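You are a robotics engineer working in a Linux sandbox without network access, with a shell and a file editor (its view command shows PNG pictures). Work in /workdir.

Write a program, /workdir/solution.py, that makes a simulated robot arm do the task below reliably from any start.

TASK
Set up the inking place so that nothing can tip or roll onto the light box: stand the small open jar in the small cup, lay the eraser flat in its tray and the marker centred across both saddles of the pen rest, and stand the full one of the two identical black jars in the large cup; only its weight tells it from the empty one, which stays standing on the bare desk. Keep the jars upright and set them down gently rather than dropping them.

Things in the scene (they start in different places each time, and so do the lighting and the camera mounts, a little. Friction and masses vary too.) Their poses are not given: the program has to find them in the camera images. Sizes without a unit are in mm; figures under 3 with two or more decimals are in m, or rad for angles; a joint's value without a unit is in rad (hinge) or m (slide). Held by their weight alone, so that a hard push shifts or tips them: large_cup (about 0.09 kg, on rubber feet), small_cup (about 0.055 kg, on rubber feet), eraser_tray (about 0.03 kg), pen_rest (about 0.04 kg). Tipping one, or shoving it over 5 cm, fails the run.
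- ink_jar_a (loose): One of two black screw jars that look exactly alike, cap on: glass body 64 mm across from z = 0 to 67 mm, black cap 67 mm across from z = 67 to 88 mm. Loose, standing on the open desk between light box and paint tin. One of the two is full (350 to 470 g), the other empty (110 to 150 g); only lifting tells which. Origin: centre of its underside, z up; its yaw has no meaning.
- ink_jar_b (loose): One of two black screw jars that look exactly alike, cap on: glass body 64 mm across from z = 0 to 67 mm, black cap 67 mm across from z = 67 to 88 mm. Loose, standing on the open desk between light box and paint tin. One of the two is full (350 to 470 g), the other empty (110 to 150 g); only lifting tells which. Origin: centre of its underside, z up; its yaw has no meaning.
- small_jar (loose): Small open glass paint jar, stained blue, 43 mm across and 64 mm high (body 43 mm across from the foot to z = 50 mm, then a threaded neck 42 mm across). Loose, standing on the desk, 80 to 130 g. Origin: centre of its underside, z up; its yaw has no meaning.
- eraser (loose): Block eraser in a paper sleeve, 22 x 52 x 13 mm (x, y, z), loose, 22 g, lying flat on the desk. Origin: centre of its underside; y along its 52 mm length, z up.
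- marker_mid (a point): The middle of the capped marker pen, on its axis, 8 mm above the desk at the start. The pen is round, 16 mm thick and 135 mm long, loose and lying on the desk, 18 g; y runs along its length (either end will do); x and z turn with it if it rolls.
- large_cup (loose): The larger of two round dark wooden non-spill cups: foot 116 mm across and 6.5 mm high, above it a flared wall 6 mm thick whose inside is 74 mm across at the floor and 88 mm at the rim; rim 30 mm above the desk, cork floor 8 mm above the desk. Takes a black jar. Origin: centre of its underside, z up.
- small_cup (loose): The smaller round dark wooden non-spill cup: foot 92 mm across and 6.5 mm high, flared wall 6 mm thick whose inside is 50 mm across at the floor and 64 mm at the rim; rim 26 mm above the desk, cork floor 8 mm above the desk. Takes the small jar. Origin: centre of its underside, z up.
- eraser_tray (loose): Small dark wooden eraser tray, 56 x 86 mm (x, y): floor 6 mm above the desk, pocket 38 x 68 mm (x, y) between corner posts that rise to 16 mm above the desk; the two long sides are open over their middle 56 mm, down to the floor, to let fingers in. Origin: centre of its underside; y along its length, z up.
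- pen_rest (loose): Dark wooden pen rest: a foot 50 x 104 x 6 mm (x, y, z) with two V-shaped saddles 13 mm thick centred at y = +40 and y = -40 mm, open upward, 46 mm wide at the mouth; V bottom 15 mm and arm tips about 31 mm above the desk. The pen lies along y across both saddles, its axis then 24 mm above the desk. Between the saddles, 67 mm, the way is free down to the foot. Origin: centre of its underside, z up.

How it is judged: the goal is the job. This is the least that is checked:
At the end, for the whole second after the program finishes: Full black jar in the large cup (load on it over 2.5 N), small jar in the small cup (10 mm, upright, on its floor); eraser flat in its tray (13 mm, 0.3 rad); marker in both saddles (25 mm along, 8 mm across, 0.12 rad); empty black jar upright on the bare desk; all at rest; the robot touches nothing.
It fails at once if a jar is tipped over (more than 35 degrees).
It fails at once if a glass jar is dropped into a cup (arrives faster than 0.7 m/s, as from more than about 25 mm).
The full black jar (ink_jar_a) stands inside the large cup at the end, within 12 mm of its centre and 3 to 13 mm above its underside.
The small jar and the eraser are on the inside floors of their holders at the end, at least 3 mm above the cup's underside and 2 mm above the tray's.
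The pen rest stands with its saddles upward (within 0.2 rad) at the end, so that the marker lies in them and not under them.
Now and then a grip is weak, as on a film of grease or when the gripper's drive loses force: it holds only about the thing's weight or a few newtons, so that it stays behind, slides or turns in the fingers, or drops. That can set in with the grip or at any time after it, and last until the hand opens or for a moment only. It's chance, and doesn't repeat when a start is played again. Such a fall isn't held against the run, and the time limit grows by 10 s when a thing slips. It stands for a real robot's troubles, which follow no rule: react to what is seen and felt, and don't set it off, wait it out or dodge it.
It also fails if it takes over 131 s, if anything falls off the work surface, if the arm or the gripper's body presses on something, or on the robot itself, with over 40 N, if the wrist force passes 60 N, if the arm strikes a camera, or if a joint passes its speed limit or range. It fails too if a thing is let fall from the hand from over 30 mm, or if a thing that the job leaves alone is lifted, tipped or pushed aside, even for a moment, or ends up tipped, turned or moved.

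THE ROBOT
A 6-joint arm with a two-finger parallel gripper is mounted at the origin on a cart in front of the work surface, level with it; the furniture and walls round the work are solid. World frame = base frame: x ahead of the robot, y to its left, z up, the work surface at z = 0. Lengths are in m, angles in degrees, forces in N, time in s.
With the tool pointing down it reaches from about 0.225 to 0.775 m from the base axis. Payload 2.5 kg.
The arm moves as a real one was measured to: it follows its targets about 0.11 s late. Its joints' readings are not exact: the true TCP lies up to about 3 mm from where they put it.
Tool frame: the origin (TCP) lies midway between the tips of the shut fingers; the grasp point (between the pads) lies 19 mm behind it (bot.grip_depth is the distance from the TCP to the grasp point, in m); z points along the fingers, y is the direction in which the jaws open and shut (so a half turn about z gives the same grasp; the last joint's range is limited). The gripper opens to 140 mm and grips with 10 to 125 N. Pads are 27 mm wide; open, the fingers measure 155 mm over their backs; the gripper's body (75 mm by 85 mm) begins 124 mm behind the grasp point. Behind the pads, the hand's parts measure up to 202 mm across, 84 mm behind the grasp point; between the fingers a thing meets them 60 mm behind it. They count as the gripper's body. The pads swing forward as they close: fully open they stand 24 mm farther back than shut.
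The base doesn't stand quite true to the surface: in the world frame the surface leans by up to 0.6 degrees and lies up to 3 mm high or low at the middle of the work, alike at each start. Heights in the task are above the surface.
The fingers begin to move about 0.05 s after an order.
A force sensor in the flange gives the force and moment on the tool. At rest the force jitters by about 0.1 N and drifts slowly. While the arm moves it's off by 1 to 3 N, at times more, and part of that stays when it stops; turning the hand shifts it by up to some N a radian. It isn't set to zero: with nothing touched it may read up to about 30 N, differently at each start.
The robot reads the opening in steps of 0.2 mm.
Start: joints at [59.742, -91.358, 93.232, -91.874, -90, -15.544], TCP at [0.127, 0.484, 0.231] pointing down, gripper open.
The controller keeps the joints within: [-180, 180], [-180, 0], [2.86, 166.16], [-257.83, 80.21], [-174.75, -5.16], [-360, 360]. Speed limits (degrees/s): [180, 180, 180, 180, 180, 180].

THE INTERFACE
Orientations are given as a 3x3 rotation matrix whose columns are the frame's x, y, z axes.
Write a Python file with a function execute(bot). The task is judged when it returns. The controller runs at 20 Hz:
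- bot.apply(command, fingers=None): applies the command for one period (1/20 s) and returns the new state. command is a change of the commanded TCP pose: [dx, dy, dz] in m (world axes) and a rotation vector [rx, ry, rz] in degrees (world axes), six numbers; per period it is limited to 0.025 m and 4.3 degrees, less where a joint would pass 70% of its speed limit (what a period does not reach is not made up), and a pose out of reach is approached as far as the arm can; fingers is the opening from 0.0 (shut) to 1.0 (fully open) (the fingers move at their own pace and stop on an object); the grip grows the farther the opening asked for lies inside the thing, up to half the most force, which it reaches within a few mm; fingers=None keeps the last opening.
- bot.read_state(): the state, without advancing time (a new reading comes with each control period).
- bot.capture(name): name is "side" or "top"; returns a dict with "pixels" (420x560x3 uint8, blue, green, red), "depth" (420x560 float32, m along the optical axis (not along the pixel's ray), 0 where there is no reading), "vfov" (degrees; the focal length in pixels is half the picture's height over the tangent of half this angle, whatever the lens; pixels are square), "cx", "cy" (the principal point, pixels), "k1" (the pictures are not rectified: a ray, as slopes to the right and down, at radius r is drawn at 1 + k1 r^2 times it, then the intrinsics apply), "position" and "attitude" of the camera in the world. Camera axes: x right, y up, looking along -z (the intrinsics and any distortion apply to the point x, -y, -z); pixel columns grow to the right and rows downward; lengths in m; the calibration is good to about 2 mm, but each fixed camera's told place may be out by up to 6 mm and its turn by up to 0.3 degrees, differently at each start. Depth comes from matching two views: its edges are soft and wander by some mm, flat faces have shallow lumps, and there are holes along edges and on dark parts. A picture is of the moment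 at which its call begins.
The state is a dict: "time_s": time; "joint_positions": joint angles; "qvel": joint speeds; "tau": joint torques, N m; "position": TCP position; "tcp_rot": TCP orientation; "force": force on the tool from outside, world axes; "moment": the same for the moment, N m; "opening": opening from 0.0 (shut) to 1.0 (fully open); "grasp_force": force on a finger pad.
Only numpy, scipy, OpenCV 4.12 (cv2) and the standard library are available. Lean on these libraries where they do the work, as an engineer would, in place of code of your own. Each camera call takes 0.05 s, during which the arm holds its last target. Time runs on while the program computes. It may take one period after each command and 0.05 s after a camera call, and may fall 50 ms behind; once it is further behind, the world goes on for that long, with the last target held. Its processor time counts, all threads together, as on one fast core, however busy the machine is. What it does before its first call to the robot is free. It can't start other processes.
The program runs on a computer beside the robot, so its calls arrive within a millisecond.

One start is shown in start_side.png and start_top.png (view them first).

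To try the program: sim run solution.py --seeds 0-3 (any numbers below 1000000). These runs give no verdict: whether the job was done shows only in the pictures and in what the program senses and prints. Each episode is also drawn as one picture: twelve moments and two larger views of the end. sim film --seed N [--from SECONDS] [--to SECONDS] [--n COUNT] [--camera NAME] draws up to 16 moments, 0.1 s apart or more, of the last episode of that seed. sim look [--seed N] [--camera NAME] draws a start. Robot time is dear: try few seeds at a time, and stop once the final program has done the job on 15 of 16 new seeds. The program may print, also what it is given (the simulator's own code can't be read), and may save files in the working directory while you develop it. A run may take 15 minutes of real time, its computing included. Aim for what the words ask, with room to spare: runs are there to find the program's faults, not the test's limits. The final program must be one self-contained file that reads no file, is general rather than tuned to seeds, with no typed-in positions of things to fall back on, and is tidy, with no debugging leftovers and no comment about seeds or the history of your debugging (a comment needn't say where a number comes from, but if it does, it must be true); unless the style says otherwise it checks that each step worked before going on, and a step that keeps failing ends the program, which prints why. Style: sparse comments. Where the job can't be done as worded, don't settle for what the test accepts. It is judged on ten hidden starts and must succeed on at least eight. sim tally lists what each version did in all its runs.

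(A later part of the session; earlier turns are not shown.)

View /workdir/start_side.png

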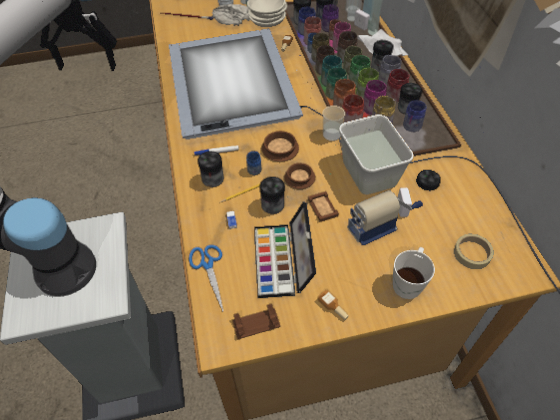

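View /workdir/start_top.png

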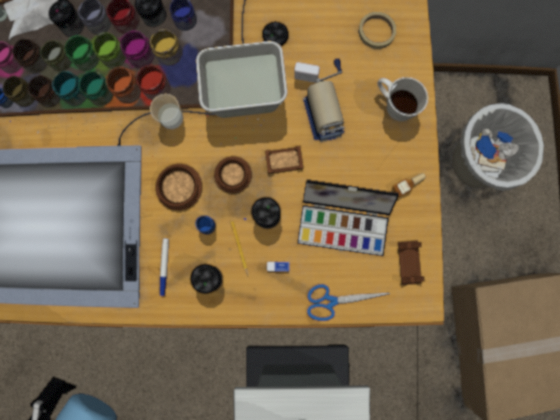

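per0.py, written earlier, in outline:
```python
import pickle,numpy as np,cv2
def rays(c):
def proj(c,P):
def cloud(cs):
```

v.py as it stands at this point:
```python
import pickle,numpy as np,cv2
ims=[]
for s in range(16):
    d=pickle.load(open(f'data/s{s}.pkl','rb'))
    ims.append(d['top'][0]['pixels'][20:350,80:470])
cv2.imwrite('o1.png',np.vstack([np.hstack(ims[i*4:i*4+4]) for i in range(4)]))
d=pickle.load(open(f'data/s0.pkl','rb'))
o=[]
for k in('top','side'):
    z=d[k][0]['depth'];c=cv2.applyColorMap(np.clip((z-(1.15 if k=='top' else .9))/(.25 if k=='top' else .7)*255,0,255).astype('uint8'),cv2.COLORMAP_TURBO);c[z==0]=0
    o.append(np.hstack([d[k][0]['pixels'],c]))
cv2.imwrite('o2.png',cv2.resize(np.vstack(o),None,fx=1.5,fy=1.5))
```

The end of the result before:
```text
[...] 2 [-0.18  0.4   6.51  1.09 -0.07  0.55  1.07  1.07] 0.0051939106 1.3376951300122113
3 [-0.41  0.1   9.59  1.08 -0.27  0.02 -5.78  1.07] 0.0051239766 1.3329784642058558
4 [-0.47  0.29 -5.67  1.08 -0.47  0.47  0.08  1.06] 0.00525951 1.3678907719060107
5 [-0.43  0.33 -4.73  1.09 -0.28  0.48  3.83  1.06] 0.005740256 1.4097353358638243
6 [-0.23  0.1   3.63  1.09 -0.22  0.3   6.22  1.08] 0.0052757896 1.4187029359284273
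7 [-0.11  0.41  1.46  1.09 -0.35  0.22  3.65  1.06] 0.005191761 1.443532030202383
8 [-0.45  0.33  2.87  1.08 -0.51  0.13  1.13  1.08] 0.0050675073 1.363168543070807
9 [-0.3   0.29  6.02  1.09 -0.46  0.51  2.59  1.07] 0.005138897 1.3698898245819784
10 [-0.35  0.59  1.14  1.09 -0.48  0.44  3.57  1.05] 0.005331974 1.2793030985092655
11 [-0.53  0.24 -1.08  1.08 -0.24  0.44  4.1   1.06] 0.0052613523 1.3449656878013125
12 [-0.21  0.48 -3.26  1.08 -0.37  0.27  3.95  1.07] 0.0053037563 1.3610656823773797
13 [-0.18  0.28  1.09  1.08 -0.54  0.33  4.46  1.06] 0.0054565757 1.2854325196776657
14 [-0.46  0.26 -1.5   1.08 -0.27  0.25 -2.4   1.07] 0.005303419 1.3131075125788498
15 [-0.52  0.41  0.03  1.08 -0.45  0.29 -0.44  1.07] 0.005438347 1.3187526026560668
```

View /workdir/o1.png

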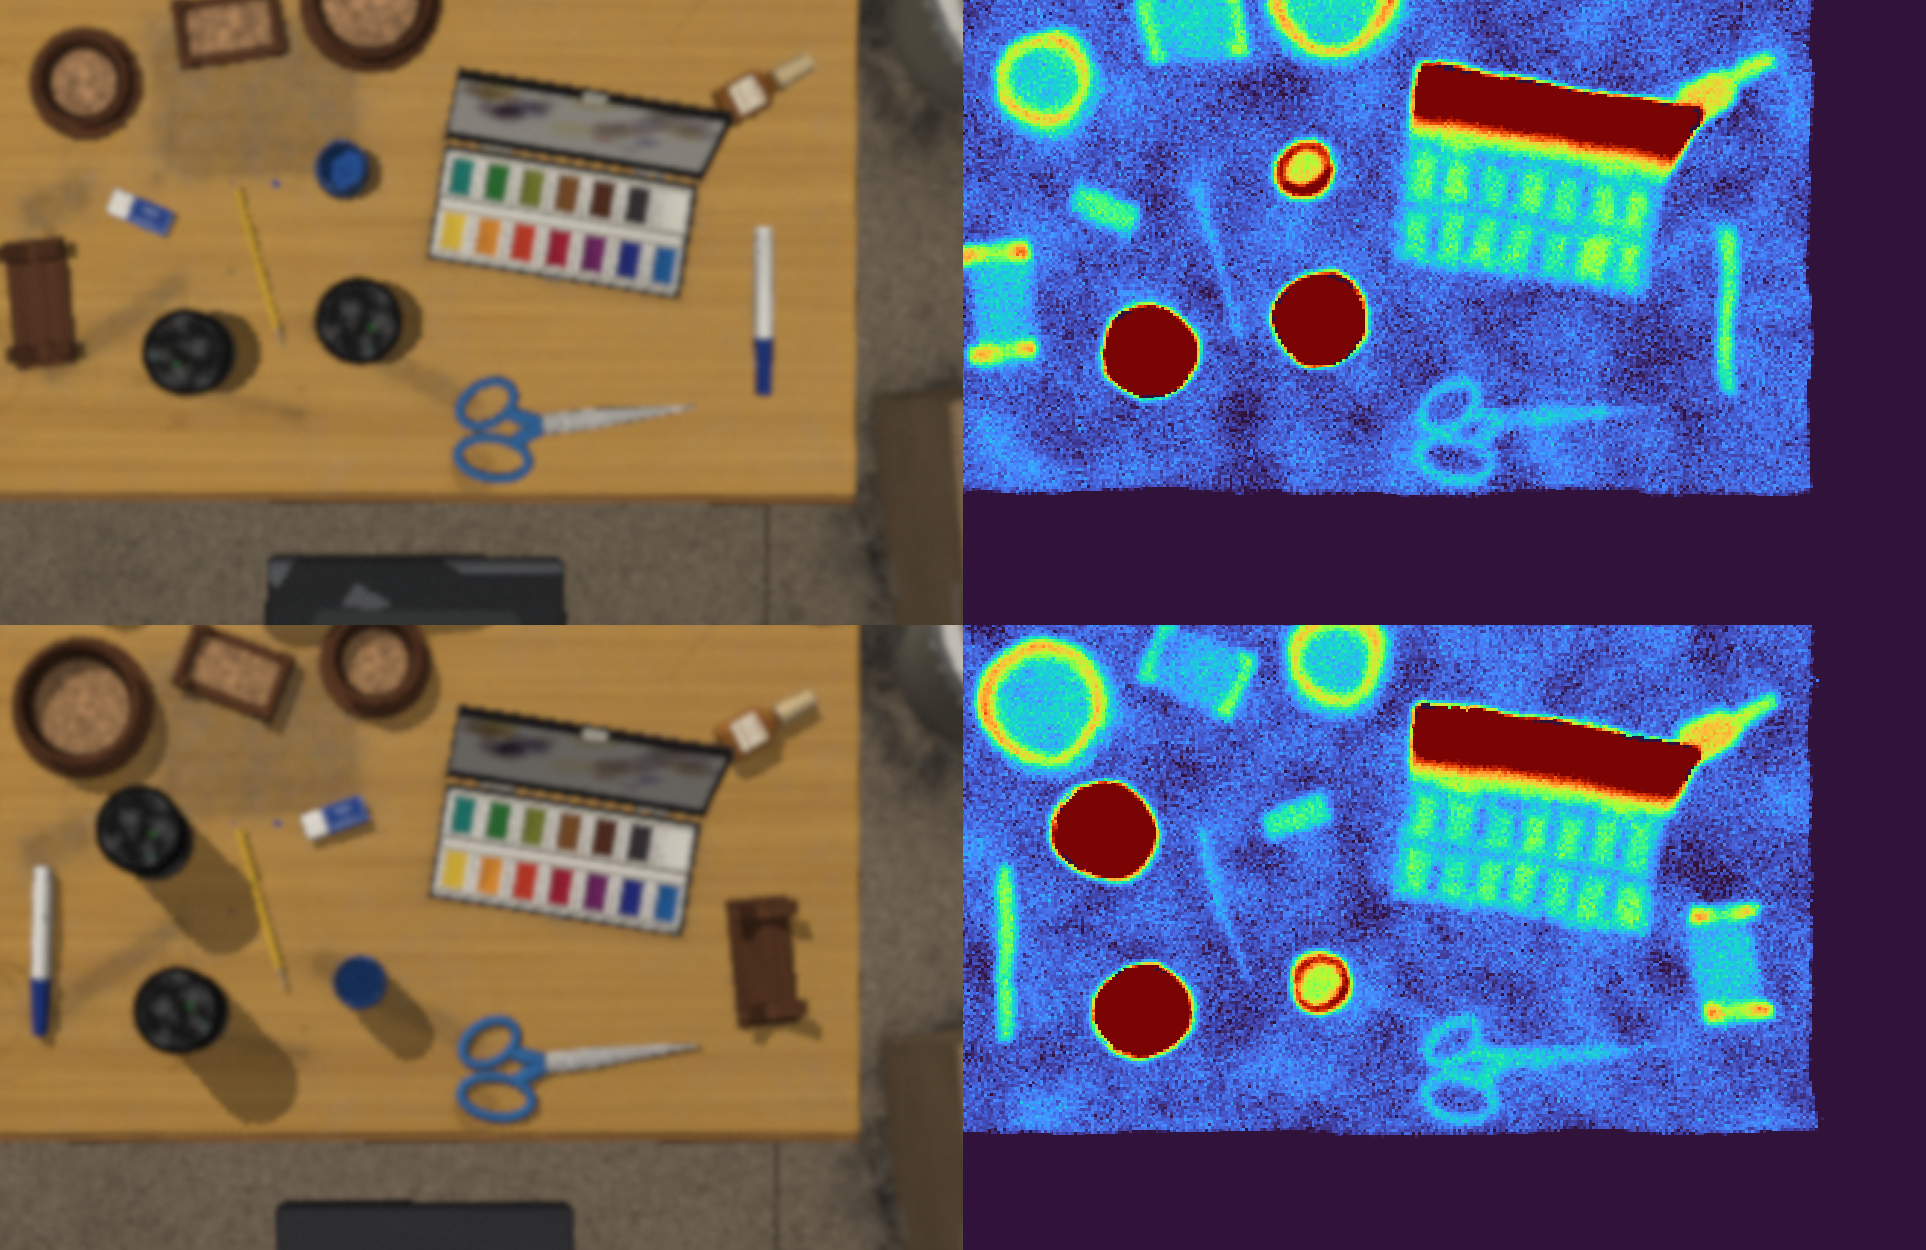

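```bash
cd /workdir; cat > v.py <<'E'
from per0 import *
out=[]
for s in(2,6,11):
    d=pickle.load(open(f'data/s{s}.pkl','rb'));cam='top'
    P,ok=cloud(d[cam]);k,sd=plane(P,ok)
    X,Y=np.meshgrid(np.arange(.82,.27,-.0014),np.arange(.45,-.42,-.0014),indexing='ij')
    uv=proj(d[cam][0],np.stack([X,Y,k[0]*X+k[1]*Y+k[2]+.01],-1)).astype('f4')
    H=(P[...,2]-P[...,:2]@k[:2]-k[2]).astype('f4');H[~ok]=-1
    I=np.mean([c['pixels'] for c in d[cam]],0).astype('f4')
    desk=np.median(I[(abs(H)<.003)&(P[...,0]>.3)],0);print(desk)
    im=cv2.remap(I,uv,None,cv2.INTER_CUBIC);hh=cv2.remap(H,uv,None,cv2.INTER_NEAREST)
    L=np.log((im.clip(0)+4)/(desk+4))
    f1=L[...,0]-L[...,1];f2=L[...,2]-L[...,1]
    cm=lambda a,lo,hi:cv2.applyColorMap(np.clip((a-lo)/(hi-lo)*255,0,255).astype('u1'),cv2.COLORMAP_TURBO)
    out.append(np.vstack([im.clip(0,255).astype('u1'),cm(f1,-.2,1.6),cm(f2,-.5,.4),cm(hh,0,.14)]))
cv2.imwrite('o1.png',np.hstack(out))
E
python3 v.py
```

View /workdir/o1.png

```text
[ 69.      131.33333 174.66667]
[ 67.       125.666664 163.66667 ]
[ 65.666664 123.333336 163.66667 ]
```

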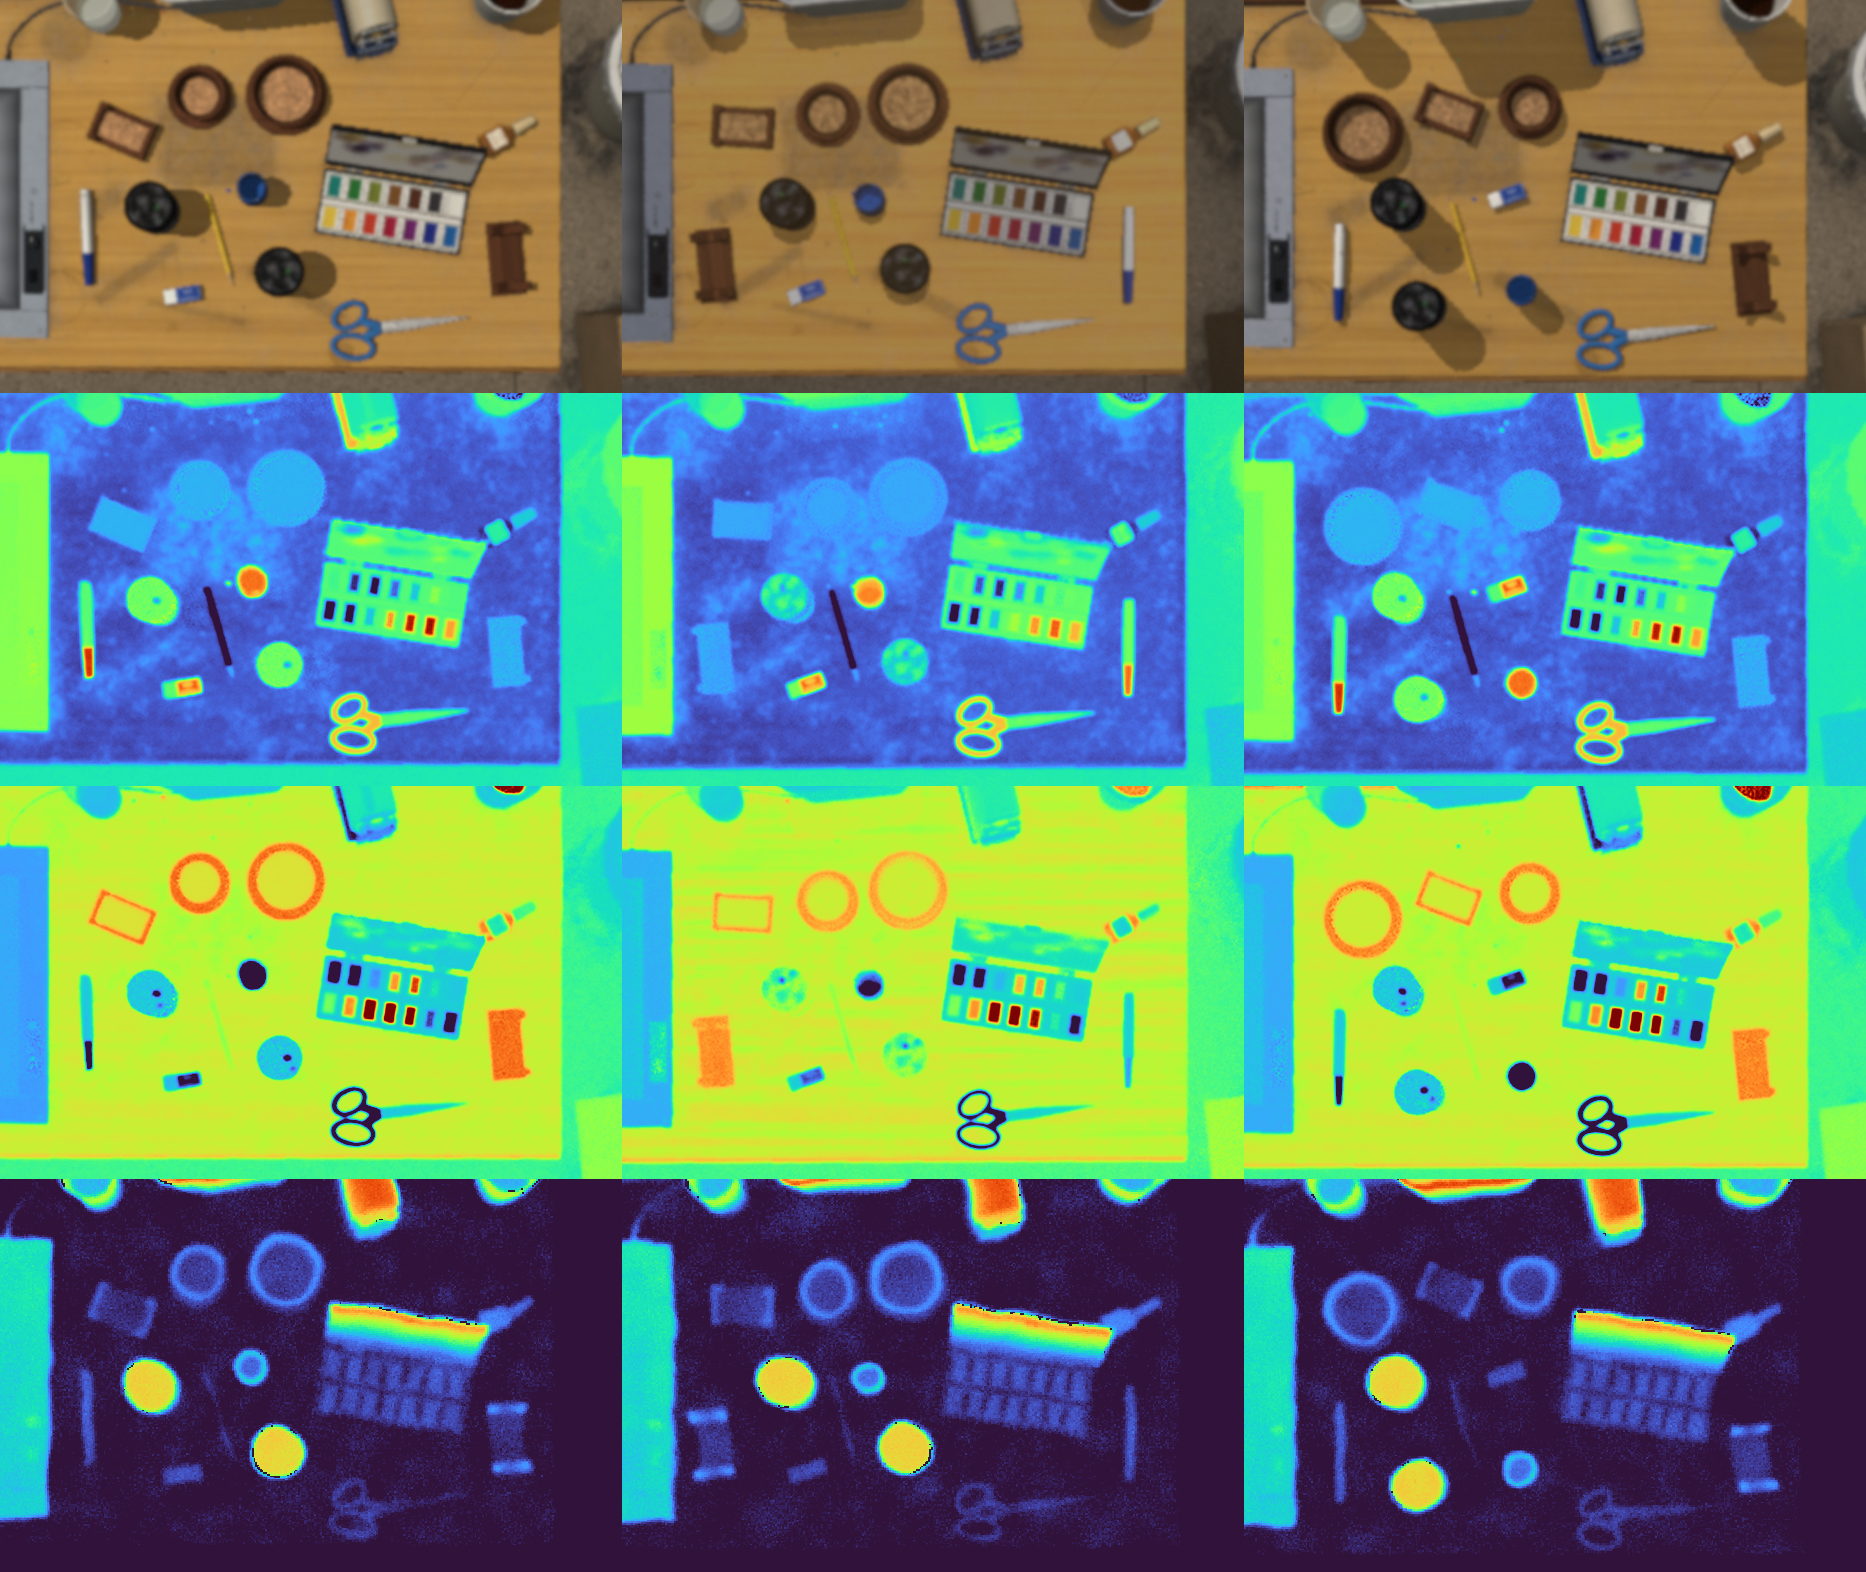

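```bash
cd /workdir; cat > p1.py <<'E'
"""Sets up the inking place: jars into their cups, eraser into its tray, marker onto its rest."""
from dataclasses import dataclass

import cv2
import numpy as np
from scipy import ndimage

cv2.setNumThreads(1)


class Failure(Exception):
    pass


def unit(angle):
    return np.array([np.cos(angle), np.sin(angle)])


def rot2(angle):
    c, s = unit(angle)
    return np.array([[c, -s], [s, c]])


def half_turn_diff(a, b):
    return (a - b + np.pi / 2) % np.pi - np.pi / 2


# ---------------------------------------------------------------- shapes

def prism(outline, z0, z1):
    return np.vstack([np.c_[outline, np.full(len(outline), z)] for z in (z0, z1)])


def cylinder(diameter, z0, z1):
    return prism(unit(np.linspace(0, 2 * np.pi, 40, endpoint=False)).T * diameter / 2, z0, z1)


def box(length, width, z0, z1, shift=0.0):
    corners = np.array([[1, 1], [1, -1], [-1, -1], [-1, 1]]) * [length / 2, width / 2]
    return prism(corners + [shift, 0], z0, z1)


@dataclass(frozen=True, eq=False)
class Shape:
    """Convex parts with their length along x; `hole` is a cork floor; `seen` the height of the outline."""
    name: str
    colour: str
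    parts: tuple
    seen: float
    round: bool = False
    hole: np.ndarray = None

    @property
    def height(self):
        return max(p[:, 2].max() for p in self.parts)

    @property
    def radius(self):
        return max(np.hypot(p[:, 0], p[:, 1]).max() for p in self.parts)


BLACK_JAR = Shape("black jar", "dull", (cylinder(.064, 0, .067), cylinder(.067, .067, .088)), .075, True)
SMALL_JAR = Shape("small jar", "blue", (cylinder(.043, 0, .064),), .035, True)
ERASER = Shape("eraser", "pale", (box(.052, .022, 0, .013),), .010)
MARKER = Shape("marker", "pale", (box(.135, .016, .005, .011),), .008)
LARGE_CUP = Shape("large cup", "wood", (cylinder(.116, 0, .0065), cylinder(.100, .029, .030)), .008, True,
                  cylinder(.074, .008, .008))
SMALL_CUP = Shape("small cup", "wood", (cylinder(.092, 0, .0065), cylinder(.076, .025, .026)), .008, True,
                  cylinder(.050, .008, .008))
TRAY = Shape("eraser tray", "wood",
             (box(.086, .056, 0, .006), box(.009, .056, 0, .016, .0385), box(.009, .056, 0, .016, -.0385)),
             .008, hole=box(.068, .044, .008, .008))
REST = Shape("pen rest", "wood",
             (box(.104, .050, 0, .006), box(.013, .052, 0, .031, .04), box(.013, .052, 0, .031, -.04)), .008)


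@dataclass
class Thing:
    shape: Shape
    xy: np.ndarray
    yaw: float = 0.0
    z: float = 0.0
    score: float = 0.0

    def place(self, points):
        return np.c_[points[:, :2] @ rot2(self.yaw).T + self.xy, points[:, 2] + self.z]


# ---------------------------------------------------------------- vision

class Grid:
    """A raster on the desk, rows along x and columns along y."""

    def __init__(self, low, high, step):
        self.low, self.step = np.asarray(low, float), step
        self.size = tuple(np.round((np.asarray(high) - self.low) / step).astype(int) + 1)
        self.xy = self.low + step * np.moveaxis(np.indices(self.size), 0, -1)

    @classmethod
    def around(cls, centre, radius, step):
        half = np.ceil(radius / step) * step
        return cls(np.asarray(centre) - half, np.asarray(centre) + half, step)

    def cell(self, xy):
        index = np.round((np.asarray(xy) - self.low) / self.step).astype(int)
        return tuple(np.moveaxis(np.clip(index, 0, np.array(self.size) - 1), -1, 0))

    def polygon(self, points):
        cells = ((points[:, :2] - self.low) / self.step)[:, ::-1]
        hull = cv2.convexHull(np.round(cells * 16).astype(np.int32))
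        return cv2.fillConvexPoly(np.zeros(self.size, np.uint8), hull, 1, cv2.LINE_8, 4) > 0

    def outline(self, thing, flatten=lambda points: points):
        mask = np.any([self.polygon(flatten(thing.place(p))) for p in thing.shape.parts], axis=0)
        if thing.shape.hole is not None:
            mask &= ~self.polygon(flatten(thing.place(thing.shape.hole)))
        return mask


DESK = Grid((.15, -.60), (.90, .60), .003)
REACH = (.24, .775)


def ramp(values, low, high):
    return np.clip((values - low) / (high - low), 0, 1).astype(np.float32)


def grow(mask, cells):
    return cv2.dilate(mask.astype(np.uint8), disc(cells)) > 0


def disc(cells):
    return cv2.getStructuringElement(cv2.MORPH_ELLIPSE, (2 * int(cells) + 1,) * 2)


class View:
    """Averaged top pictures as heights above the desk and colour classes, in the camera's idea of x and y."""

    def __init__(self, shots, first=None):
        self.camera = camera = shots[0]
        self.focal = camera["depth"].shape[0] / 2 / np.tan(np.radians(camera["vfov"]) / 2)
        self.rays = first.rays if first else self.pixel_rays()
        depths = np.array([s["depth"] for s in shots])
        count = (depths > 0).sum(0)
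        nearest = ndimage.distance_transform_edt(count == 0, return_distances=False, return_indices=True)
        depth = cv2.medianBlur((depths.sum(0) / np.maximum(count, 1)).astype(np.float32)[tuple(nearest)], 3)
        self.points = camera["position"] + self.rays * depth[..., None]
        self.plane = first.plane if first else self.fit_desk()
        height = (self.points[..., 2] - self.desk_z(self.points[..., :2])).astype(np.float32)
        self.height = height

        # Colour ratios against the bare desk are the same in light and in shadow.
        pixels = cv2.GaussianBlur(np.mean([s["pixels"] for s in shots], 0, np.float32), (0, 0), .5) + 4
        bare = (abs(height) < .003) & (self.points[..., 0] > REACH[0])
        tone = np.log(pixels / np.median(pixels[bare][::7], 0))
        blueness, redness = tone[..., 0] - tone[..., 1], tone[..., 2] - tone[..., 1]
        self.colours = {
            "wood": ramp(redness, .03, .12),
            "dull": ramp(blueness, .12, .32) * ramp(-tone[..., 2], .3, .6),
            "pale": ramp(blueness, .25, .55),
            "blue": ramp(blueness, .55, .95),
        }

    def pixel_rays(self):
        rows, columns = np.indices(self.camera["depth"].shape)
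        drawn = np.stack([columns - self.camera["cx"], rows - self.camera["cy"]], -1) / self.focal
        slope = drawn
        for _ in range(8):
            slope = drawn / (1 + self.camera["k1"] * (slope ** 2).sum(-1, keepdims=True))
        return np.dstack([slope * [1, -1], -np.ones(rows.shape)]) @ self.camera["attitude"].T

    def fit_desk(self):
        points = self.points[::2, ::2].reshape(-1, 3)
        points = points[(abs(points[:, 2]) < .02) & (points[:, 0] > REACH[0])
                        & (np.hypot(points[:, 0], points[:, 1]) < REACH[1] + .1)]
        design = np.c_[points[:, :2], np.ones(len(points))]
        plane = np.array([0, 0, np.median(points[:, 2])])
        for band in (.008, .005, .003, .002, .002):
            near = abs(design @ plane - points[:, 2]) < band
            plane = np.linalg.lstsq(design[near], points[near, 2], rcond=None)[0]
        return plane

    def desk_z(self, xy):
        return np.asarray(xy) @ self.plane[:2] + self.plane[2]

    def sample(self, image, grid, z):
        """The image as it falls on a level z above the desk."""
        local = (np.dstack([grid.xy, self.desk_z(grid.xy) + z]) - self.camera["position"]) @ self.camera["attitude"]
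        slope = local[..., :2] * [1, -1] / -local[..., 2:]
        slope *= 1 + self.camera["k1"] * (slope ** 2).sum(-1, keepdims=True)
        pixel = slope * self.focal + [self.camera["cx"], self.camera["cy"]]
        return cv2.remap(image, pixel.astype(np.float32), None, cv2.INTER_LINEAR)

    def flatten(self, points, z):
        """Slides points along their lines of sight to the level z."""
        eye = self.camera["position"]
        above = eye[2] - self.desk_z(points[0, :2])
        return eye[:2] + (points[:, :2] - eye[:2]) * ((above - z) / (above - points[:, 2:]))

    def evidence(self, shape):
        colour, height = self.colours[shape.colour], self.height
        if shape is BLACK_JAR:
            return colour * ramp(height, .06, .075) * ramp(-height, -.12, -.105)
        if shape is SMALL_JAR:
            return colour * ramp(height, .008, .018)
        if shape.colour == "pale":
            return colour * ramp(height, .002, .006) * ramp(-height, -.075, -.06)
        return colour

    def find(self, shape, others=(), near=None, within=.03):
        """The best match of the shape in reach, away from the others; its score is inside less surround."""
        grid = DESK if near is None else Grid.around(near, within + shape.radius + .015, DESK.step)
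        evidence = self.sample(self.evidence(shape), grid, shape.seen)
        for other in others:
            evidence[grow(grid.outline(other, lambda p: self.flatten(p, shape.seen)), 1)] = 0
        reach = np.linalg.norm(grid.xy, axis=-1)
        allowed = (reach > REACH[0]) & (reach < REACH[1])
        if near is not None:
            allowed &= np.linalg.norm(grid.xy - near, axis=-1) < within
        stamp = Grid.around((0, 0), shape.radius + .012, grid.step)
        best = Thing(shape, np.zeros(2), score=-1.0)
        for yaw in [0.0] if shape.round else np.radians(np.arange(0, 180, 6)):
            inside = stamp.outline(Thing(shape, np.zeros(2), yaw))
            surround = grow(inside, 4) & ~grow(inside, 1)
            kernel = (inside / inside.sum() - surround / surround.sum()).astype(np.float32)
            score = np.where(allowed, cv2.filter2D(evidence, -1, kernel, borderType=cv2.BORDER_CONSTANT), -1)
            cell = np.unravel_index(score.argmax(), score.shape)
            if score[cell] > best.score:
                best = Thing(shape, grid.xy[cell], yaw, score=float(score[cell]))
        return best

    def refine(self, thing):
        """Fits the thing's silhouette, as this camera sees it, to its colour class."""
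        shape, level, step, slack = thing.shape, thing.z + thing.shape.seen, .00075, 12
        stamp = Grid.around(thing.xy, shape.radius + .016, step)
        grid = Grid(stamp.low - slack * step, stamp.xy[-1, -1] + slack * step, step)
        colour = self.sample(self.colours[shape.colour], grid, level)
        best = (-np.inf,)
        for yaw in [0.0] if shape.round else thing.yaw + np.radians(np.arange(-7, 7.1, 1)):
            inside = stamp.outline(Thing(shape, thing.xy, yaw, thing.z), lambda p: self.flatten(p, level))
            soft = inside.astype(np.float32)
            edges = cv2.GaussianBlur(soft, (0, 0), 2) - cv2.GaussianBlur(soft, (0, 0), 6)
            score = cv2.matchTemplate(colour, edges / np.linalg.norm(edges), cv2.TM_CCORR)
            if score.max() > best[0]:
                weight = np.maximum(score - .98 * score.max(), 0) + 1e-9
                best = score.max(), yaw, (np.array(ndimage.center_of_mass(weight)) - slack) * step
        return Thing(shape, thing.xy + best[2], best[1], thing.z, thing.score)

    def top_of(self, thing):
        """Median height over the middle of the thing."""
        grid = Grid.around(thing.xy, thing.shape.radius, .002)
        middle = ndimage.binary_erosion(grid.outline(thing), iterations=2)
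        return float(np.median(self.sample(self.height, grid, thing.z + thing.shape.height)[middle]))

    def relief(self):
        """Highest point seen over each cell of the desk."""
        relief = np.zeros(DESK.size, np.float32)
        raised = self.height > .005
        np.maximum.at(relief, DESK.cell(self.points[raised][:, :2]), self.height[raised])
        return cv2.morphologyEx(relief, cv2.MORPH_CLOSE, disc(1))
E
cat > t1.py <<'E'
from p1 import *
import pickle,time,glob
ims=[]
for s in range(16):
    d=pickle.load(open(f'data/s{s}.pkl','rb'));t=time.process_time()
    v=View(d['top']);t1=time.process_time();f=[];sec=[]
    for sh in(BLACK_JAR,BLACK_JAR,SMALL_JAR,LARGE_CUP,SMALL_CUP,REST,TRAY,MARKER,ERASER):
        f.append(v.refine(v.find(sh,f)))
    t2=time.process_time()
    sec=[v.find(o.shape,f).score for o in f]
    print(s,'%.2f %.2f'%(t1-t,t2-t1),' '.join('%.2f/%.2f'%(o.score,q) for o,q in zip(f,sec)),np.round([v.top_of(f[i])*1e3 for i in(0,1,2,7,8)]))
    g=Grid((.32,-.38),(.79,.38),.001)
    im=v.sample(d['top'][0]['pixels'],g,.008)
    for o in f:
        m=g.outline(o,lambda p:v.flatten(p,.008));im[m&~ndimage.binary_erosion(m)]=(0,255,0)
    ims.append(im[::-1,::-1])
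cv2.imwrite('o1.png',np.vstack([np.hstack([ims[a],ims[b]]) for a,b in((0,2),(4,6),(10,11))]))
E
OMP_NUM_THREADS=1 python3 t1.py
```

View /workdir/o1.png

```text
0 0.07 0.78 0.79/0.23 0.78/0.23 0.82/0.31 0.68/0.12 0.70/0.17 0.84/0.28 0.53/0.27 0.64/0.52 0.84/0.61 [87. 88. 24. 12. 12.]
1 0.07 0.78 0.88/0.29 0.82/0.29 0.75/0.31 0.66/0.12 0.69/0.17 0.83/0.26 0.43/0.25 0.67/0.58 0.84/0.61 [87. 86. 25. 12. 13.]
2 0.06 0.76 0.84/0.26 0.79/0.26 0.79/0.23 0.71/0.12 0.71/0.17 0.85/0.27 0.55/0.25 0.73/0.52 0.87/0.62 [87. 86. 23. 13. 11.]
3 0.06 0.79 0.82/0.24 0.79/0.24 0.76/0.29 0.71/0.13 0.73/0.16 0.85/0.26 0.47/0.27 0.67/0.52 0.81/0.63 [86. 87. 26. 14. 11.]
4 0.06 0.80 0.85/0.30 0.84/0.30 0.81/0.23 0.65/0.13 0.72/0.18 0.88/0.29 0.51/0.26 0.75/0.56 0.85/0.64 [88. 86. 24. 13. 12.]
5 0.06 0.80 0.84/0.34 0.83/0.34 0.81/0.27 0.70/0.14 0.73/0.16 0.82/0.28 0.64/0.27 0.73/0.54 0.82/0.62 [87. 87. 24. 13. 11.]
6 0.06 0.79 0.79/0.32 0.76/0.32 0.73/0.19 0.53/0.11 0.63/0.15 0.84/0.27 0.53/0.24 0.60/0.54 0.83/0.64 [87. 87. 21. 11. 10.]
7 0.06 0.81 0.83/0.32 0.80/0.32 0.79/0.32 0.75/0.12 0.76/0.17 0.86/0.27 0.71/0.26 0.69/0.53 0.85/0.61 [87. 86. 22. 12. 11.]
8 0.06 0.82 0.88/0.30 0.80/0.30 0.81/0.31 0.77/0.11 0.78/0.16 0.85/0.27 0.76/0.26 0.73/0.57 0.81/0.64 [87. 87. 25. 13. 12.]
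9 0.06 0.83 0.83/0.34 0.74/0.34 0.79/0.25 0.72/0.12 0.72/0.16 0.85/0.26 0.62/0.26 0.72/0.52 0.83/0.63 [87. 86. 22. 12. 11.]
10 0.06 0.84 0.83/0.22 0.74/0.22 0.71/0.21 0.55/0.10 0.59/0.15 0.84/0.24 0.42/0.23 0.65/0.57 0.79/0.60 [87. 86. 20. 11. 11.]
11 0.06 0.81 0.89/0.29 0.83/0.29 0.76/0.22 0.70/0.12 0.71/0.18 0.84/0.28 0.51/0.26 0.68/0.59 0.89/0.62 [87. 87. 23. 13. 11.]
12 0.06 0.78 0.85/0.31 0.83/0.31 0.79/0.21 0.65/0.12 0.65/0.17 0.82/0.27 0.41/0.26 0.73/0.58 0.78/0.60 [86. 88. 25. 13. 10.]
13 0.06 0.79 0.83/0.22 0.77/0.22 0.75/0.20 0.67/0.11 0.70/0.16 0.83/0.26 0.55/0.24 0.62/0.52 0.77/0.60 [87. 87. 23. 11. 11.]
14 0.07 0.73 0.88/0.24 0.81/0.24 0.81/0.23 0.67/0.12 0.64/0.17 0.82/0.27 0.46/0.26 0.69/0.57 0.86/0.62 [86. 86. 24. 13. 13.]
15 0.06 0.73 0.75/0.31 0.73/0.31 0.70/0.27 0.64/0.12 0.66/0.17 0.85/0.29 0.46/0.26 0.70/0.58 0.82/0.58 [86. 87. 22. 13. 11.]
```

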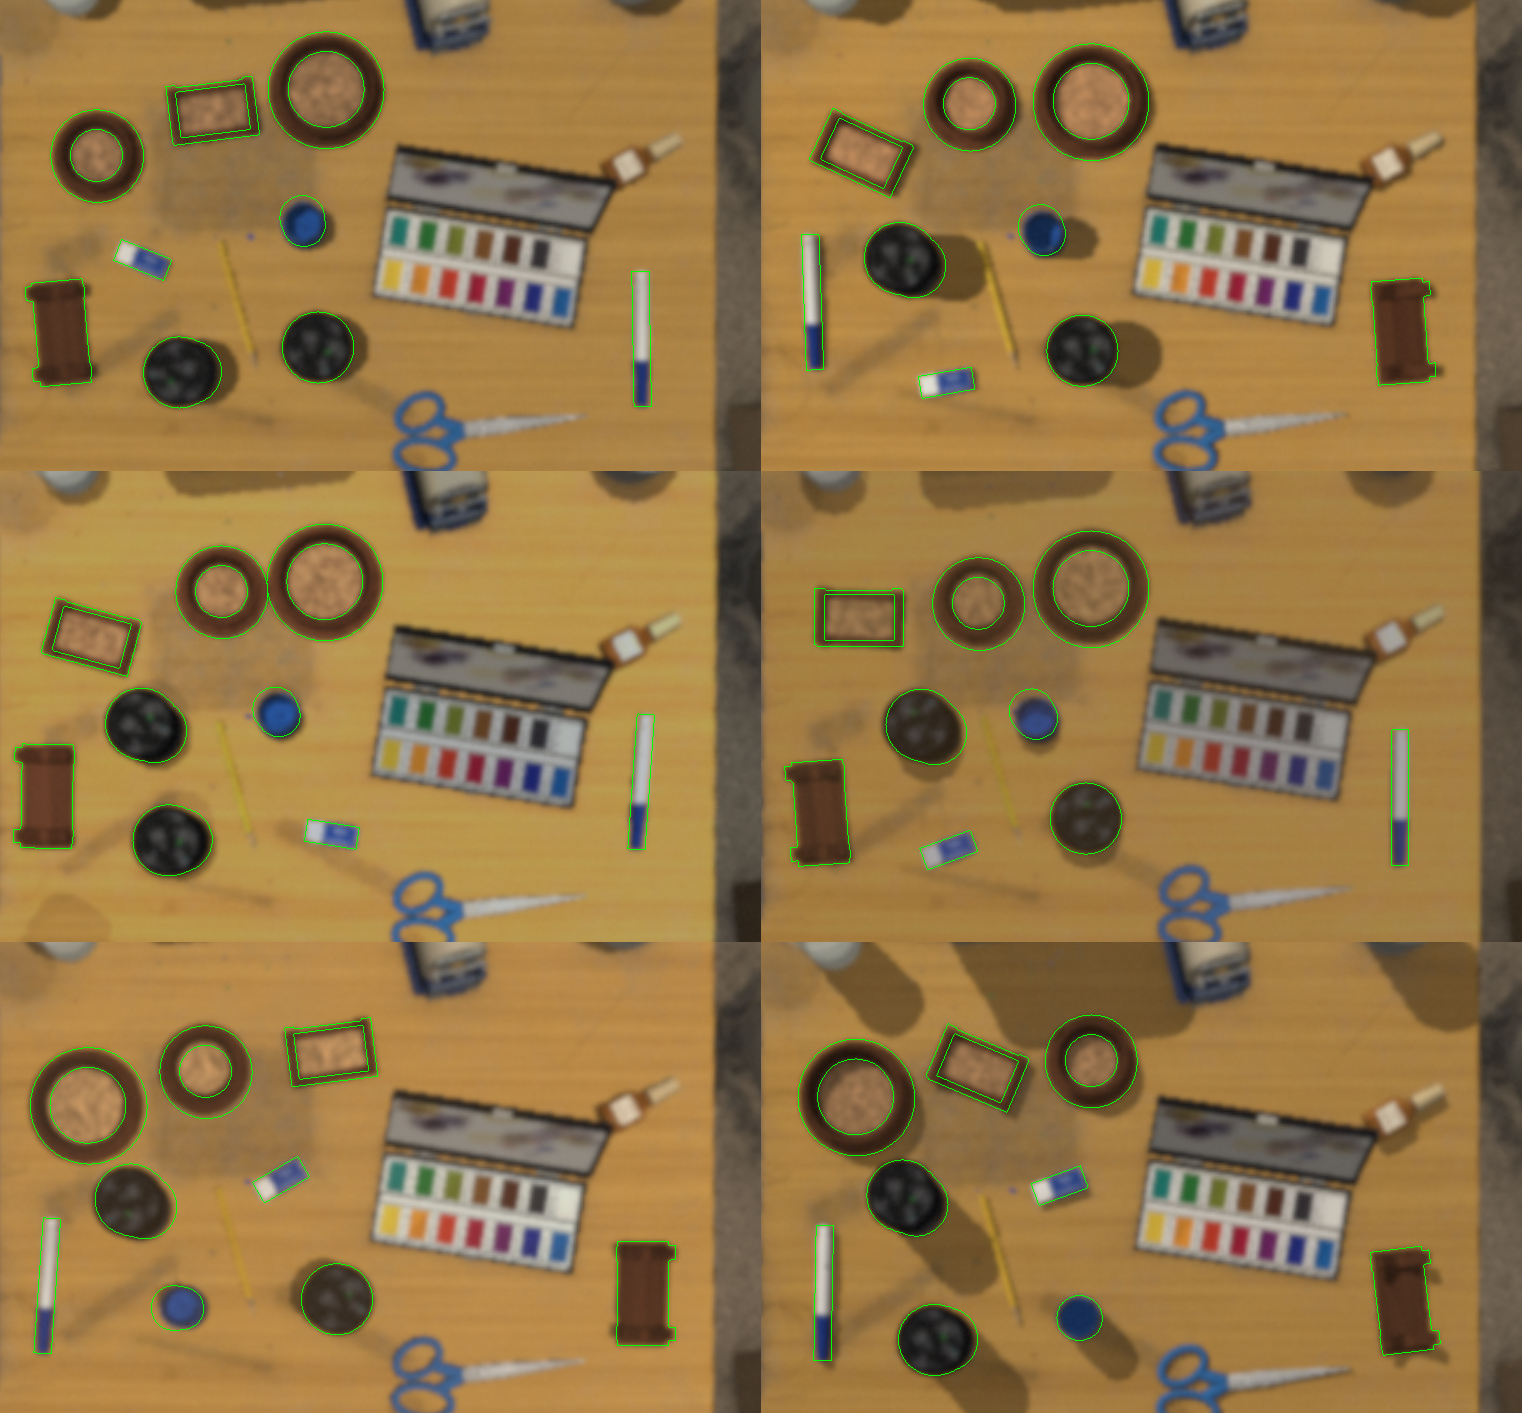

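```bash
cd /workdir; python3 - <<'E'
s=open('p1.py').read()
s=s.replace('''            return colour * ramp(height, .002, .006) * ramp(-height, -.075, -.06)
''','''            narrow = colour - cv2.morphologyEx(colour, cv2.MORPH_OPEN, disc(8))
            return narrow * ramp(height, .003, .008) * ramp(-height, -.075, -.06)
''')
open('p1.py','w').write(s)
E
OMP_NUM_THREADS=1 python3 t1.py
cat > t2.py <<'E'
from p1 import *
import pickle
ims=[]
for s in (0,2,4,6,7,10,11,13,14,15):
    d=pickle.load(open(f'data/s{s}.pkl','rb'))
    v=View(d['top']);o=v.refine(v.find(SMALL_JAR))
    g=Grid.around(o.xy,.04,.00045)
    I=np.mean([c['pixels'] for c in d['top']],0).astype('f4')
    im=v.sample(I,g,.035);L=np.log(im+4);f=L[...,0]-L[...,1];f-=f[:20,:20].mean()
    cm=lambda a,lo,hi:cv2.applyColorMap(np.clip((a-lo)/(hi-lo)*255,0,255).astype('u1'),cv2.COLORMAP_TURBO)
    col=[(im*1.3).clip(0,255).astype('u1'),cm(f,0,1.5),cm(v.sample(v.height,g,.035),0,.06)]
    m=g.outline(o,lambda p:v.flatten(p,.035))
    for c in col:c[m&~ndimage.binary_erosion(m)]=255
    ims.append(np.vstack(col))
cv2.imwrite('o1.png',np.hstack(ims))
E
python3 t2.py
cat p1.py > e1.py; cat >> e1.py <<'E'
import pickle
from scipy.spatial.transform import Rotation as Ro
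def R_of(y):
    c,s=unit(y);return np.array([[-s,c,0],[c,s,0],[0,0,-1.]])
def execute(bot):
    log=[];pics={};S=[bot.read_state()];cmd=[S[0]['position'].copy(),S[0]['tcp_rot'].copy()]
    tag=['']
    def step(p=None,R=None,f=None):
        p=cmd[0] if p is None else p;R=cmd[1] if R is None else R
        S[0]=bot.apply(np.r_[p-cmd[0],Ro.from_matrix(R@cmd[1].T).as_rotvec(degrees=True)],f);cmd[:]=[np.array(p),R]
        log.append(dict(S[0],cmd=cmd[0],tag=tag[0]))
    def wait(n,f=None):
        for _ in range(n):step(f=f)
    def go(p,yaw=None,v=.3,f=None):
        p0=cmd[0].copy();y0=np.arctan2(cmd[1][1,1],cmd[1][0,1]);yaw=y0 if yaw is None else yaw
        n=int(max(np.linalg.norm(p-p0)/v,abs(yaw-y0)/1.2,.2)*1.5*20)+1
        for t in np.arange(1,n+1)/n:
            t=t*t*(3-2*t);step(p0+(np.array(p)-p0)*t,R_of(y0+(yaw-y0)*t),f)
    def touch(v,zmin,thr=4):
        wait(6);f0=np.mean([l['force'][2] for l in log[-3:]])
        while cmd[0][2]>zmin and S[0]['force'][2]-f0<thr:step(cmd[0]-[0,0,v/20])
        wait(8)
    v=View([bot.capture('top') for _ in range(4)]);a=v.refine(v.find(BLACK_JAR));b=v.refine(v.find(BLACK_JAR,[a]))
    print(a.xy,b.xy,v.plane)
    tag[0]='go';go(np.array([.38,-.2,.2]),0.2);wait(8)
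    go(np.array([.40,-.22,.08]));
    for f in(1,.65,.3,0):
        tag[0]='f%g'%f;wait(14,f);pics[f]=bot.capture('side')
    tag[0]='down';go(np.array([.41,-.22,.018]));tag[0]='touch';touch(.015,-.012);dz=S[0]['position'][2]-v.desk_z([.41,-.22]);print(dz)
    tag[0]='up';go(np.array([.41,-.22,.15]))
    for j,yaw in((a,0),(b,-1.0)):
        z=v.desk_z(j.xy)+dz
        tag[0]='go';go(np.r_[j.xy,.15],yaw,f=.7);go(np.r_[j.xy,z+.034]);tag[0]='pre';wait(10)
        tag[0]='close';wait(20,.3);pics[str(yaw)]=bot.capture('side')
        tag[0]='lift';go(np.r_[j.xy,z+.046],v=.05);tag[0]='hold';wait(15)
        tag[0]='lower';go(np.r_[j.xy,z+.038],v=.05);tag[0]='touch';touch(.015,z+.03,7)
        tag[0]='open';wait(14,.7);tag[0]='up';go(np.r_[j.xy,.15])
    go(np.array([.23,.2,.17]),-1.57);wait(5);pics['end']=[bot.capture('top') for _ in range(4)]
    w=View(pics['end'],v);print([w.refine(w.find(BLACK_JAR,near=j.xy)).xy-j.xy for j in(a,b)])
    pickle.dump((log,pics),open('e1.pkl','wb'))
E
sim run e1.py --seeds 0
```

View /workdir/o1.png

```text
0 0.08 0.79 0.79/0.23 0.78/0.23 0.82/0.31 0.68/0.12 0.70/0.17 0.84/0.28 0.53/0.27 0.59/0.33 0.80/0.49 [87. 88. 24. 12. 12.]
1 0.06 0.75 0.88/0.29 0.82/0.29 0.75/0.31 0.66/0.12 0.69/0.17 0.83/0.26 0.43/0.25 0.64/0.48 0.79/0.45 [87. 86. 25. 12. 13.]
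2 0.06 0.76 0.84/0.26 0.79/0.26 0.79/0.23 0.71/0.12 0.71/0.17 0.85/0.27 0.55/0.25 0.70/0.34 0.82/0.46 [87. 86. 23. 13. 11.]
3 0.06 0.75 0.82/0.24 0.79/0.24 0.76/0.29 0.71/0.13 0.73/0.16 0.85/0.26 0.47/0.27 0.65/0.36 0.76/0.41 [86. 87. 26. 14. 11.]
4 0.06 0.79 0.85/0.30 0.84/0.30 0.81/0.23 0.65/0.13 0.72/0.18 0.88/0.29 0.51/0.26 0.72/0.41 0.80/0.52 [88. 86. 24. 13. 12.]
5 0.06 0.75 0.84/0.34 0.83/0.34 0.81/0.27 0.70/0.14 0.73/0.16 0.82/0.28 0.64/0.27 0.70/0.41 0.76/0.47 [87. 87. 24. 13. 11.]
6 0.06 0.77 0.79/0.32 0.76/0.32 0.73/0.19 0.53/0.11 0.63/0.15 0.84/0.27 0.53/0.24 0.56/0.39 0.74/0.57 [87. 87. 21. 11. 10.]
7 0.06 0.70 0.83/0.32 0.80/0.32 0.79/0.32 0.75/0.12 0.76/0.17 0.86/0.27 0.71/0.26 0.64/0.39 0.79/0.55 [87. 86. 22. 12. 11.]
8 0.05 0.69 0.88/0.30 0.80/0.30 0.81/0.31 0.77/0.11 0.78/0.16 0.85/0.27 0.76/0.26 0.70/0.36 0.76/0.43 [87. 87. 25. 13. 12.]
9 0.05 0.68 0.83/0.34 0.74/0.34 0.79/0.25 0.72/0.12 0.72/0.16 0.85/0.26 0.62/0.26 0.67/0.40 0.77/0.51 [87. 86. 22. 12. 11.]
10 0.05 0.67 0.83/0.22 0.74/0.22 0.71/0.21 0.55/0.10 0.59/0.15 0.84/0.24 0.42/0.23 0.61/0.37 0.73/0.47 [87. 86. 20. 11. 11.]
11 0.05 0.69 0.89/0.29 0.83/0.29 0.76/0.22 0.70/0.12 0.71/0.18 0.84/0.28 0.51/0.26 0.64/0.46 0.83/0.53 [87. 87. 23. 13. 11.]
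12 0.05 0.68 0.85/0.31 0.83/0.31 0.79/0.21 0.65/0.12 0.65/0.17 0.82/0.27 0.41/0.26 0.70/0.42 0.70/0.54 [86. 88. 25. 13. 10.]
13 0.05 0.69 0.83/0.22 0.77/0.22 0.75/0.20 0.67/0.11 0.70/0.16 0.83/0.26 0.55/0.24 0.57/0.32 0.72/0.45 [87. 87. 23. 11. 11.]
14 0.05 0.68 0.88/0.24 0.81/0.24 0.81/0.23 0.67/0.12 0.64/0.17 0.82/0.27 0.46/0.26 0.66/0.39 0.82/0.45 [86. 86. 24. 13. 13.]
15 0.05 0.68 0.75/0.31 0.73/0.31 0.70/0.27 0.64/0.12 0.66/0.17 0.85/0.29 0.46/0.26 0.67/0.46 0.75/0.46 [86. 87. 22. 13. 11.]
seed 0: ran (29.53 s, 0.08 s of it while the program computed)
  peaks (forces smoothed over 0.04 s; joint_speed as a share of its limit): {'wrist_N': 55.21, 'joint_speed': 0.41}
  printed:
    [0.41843133 0.19172159] [0.44191243 0.06125831] [-0.0070317   0.00508946  0.00760607]
    -0.002755723784038891
    [array([0.00381535, 0.00040855]), array([ 0.00178946, -0.00153349])]
seed 0 drawn, picture: /workdir/pics/film_17_0.png
1 run
```

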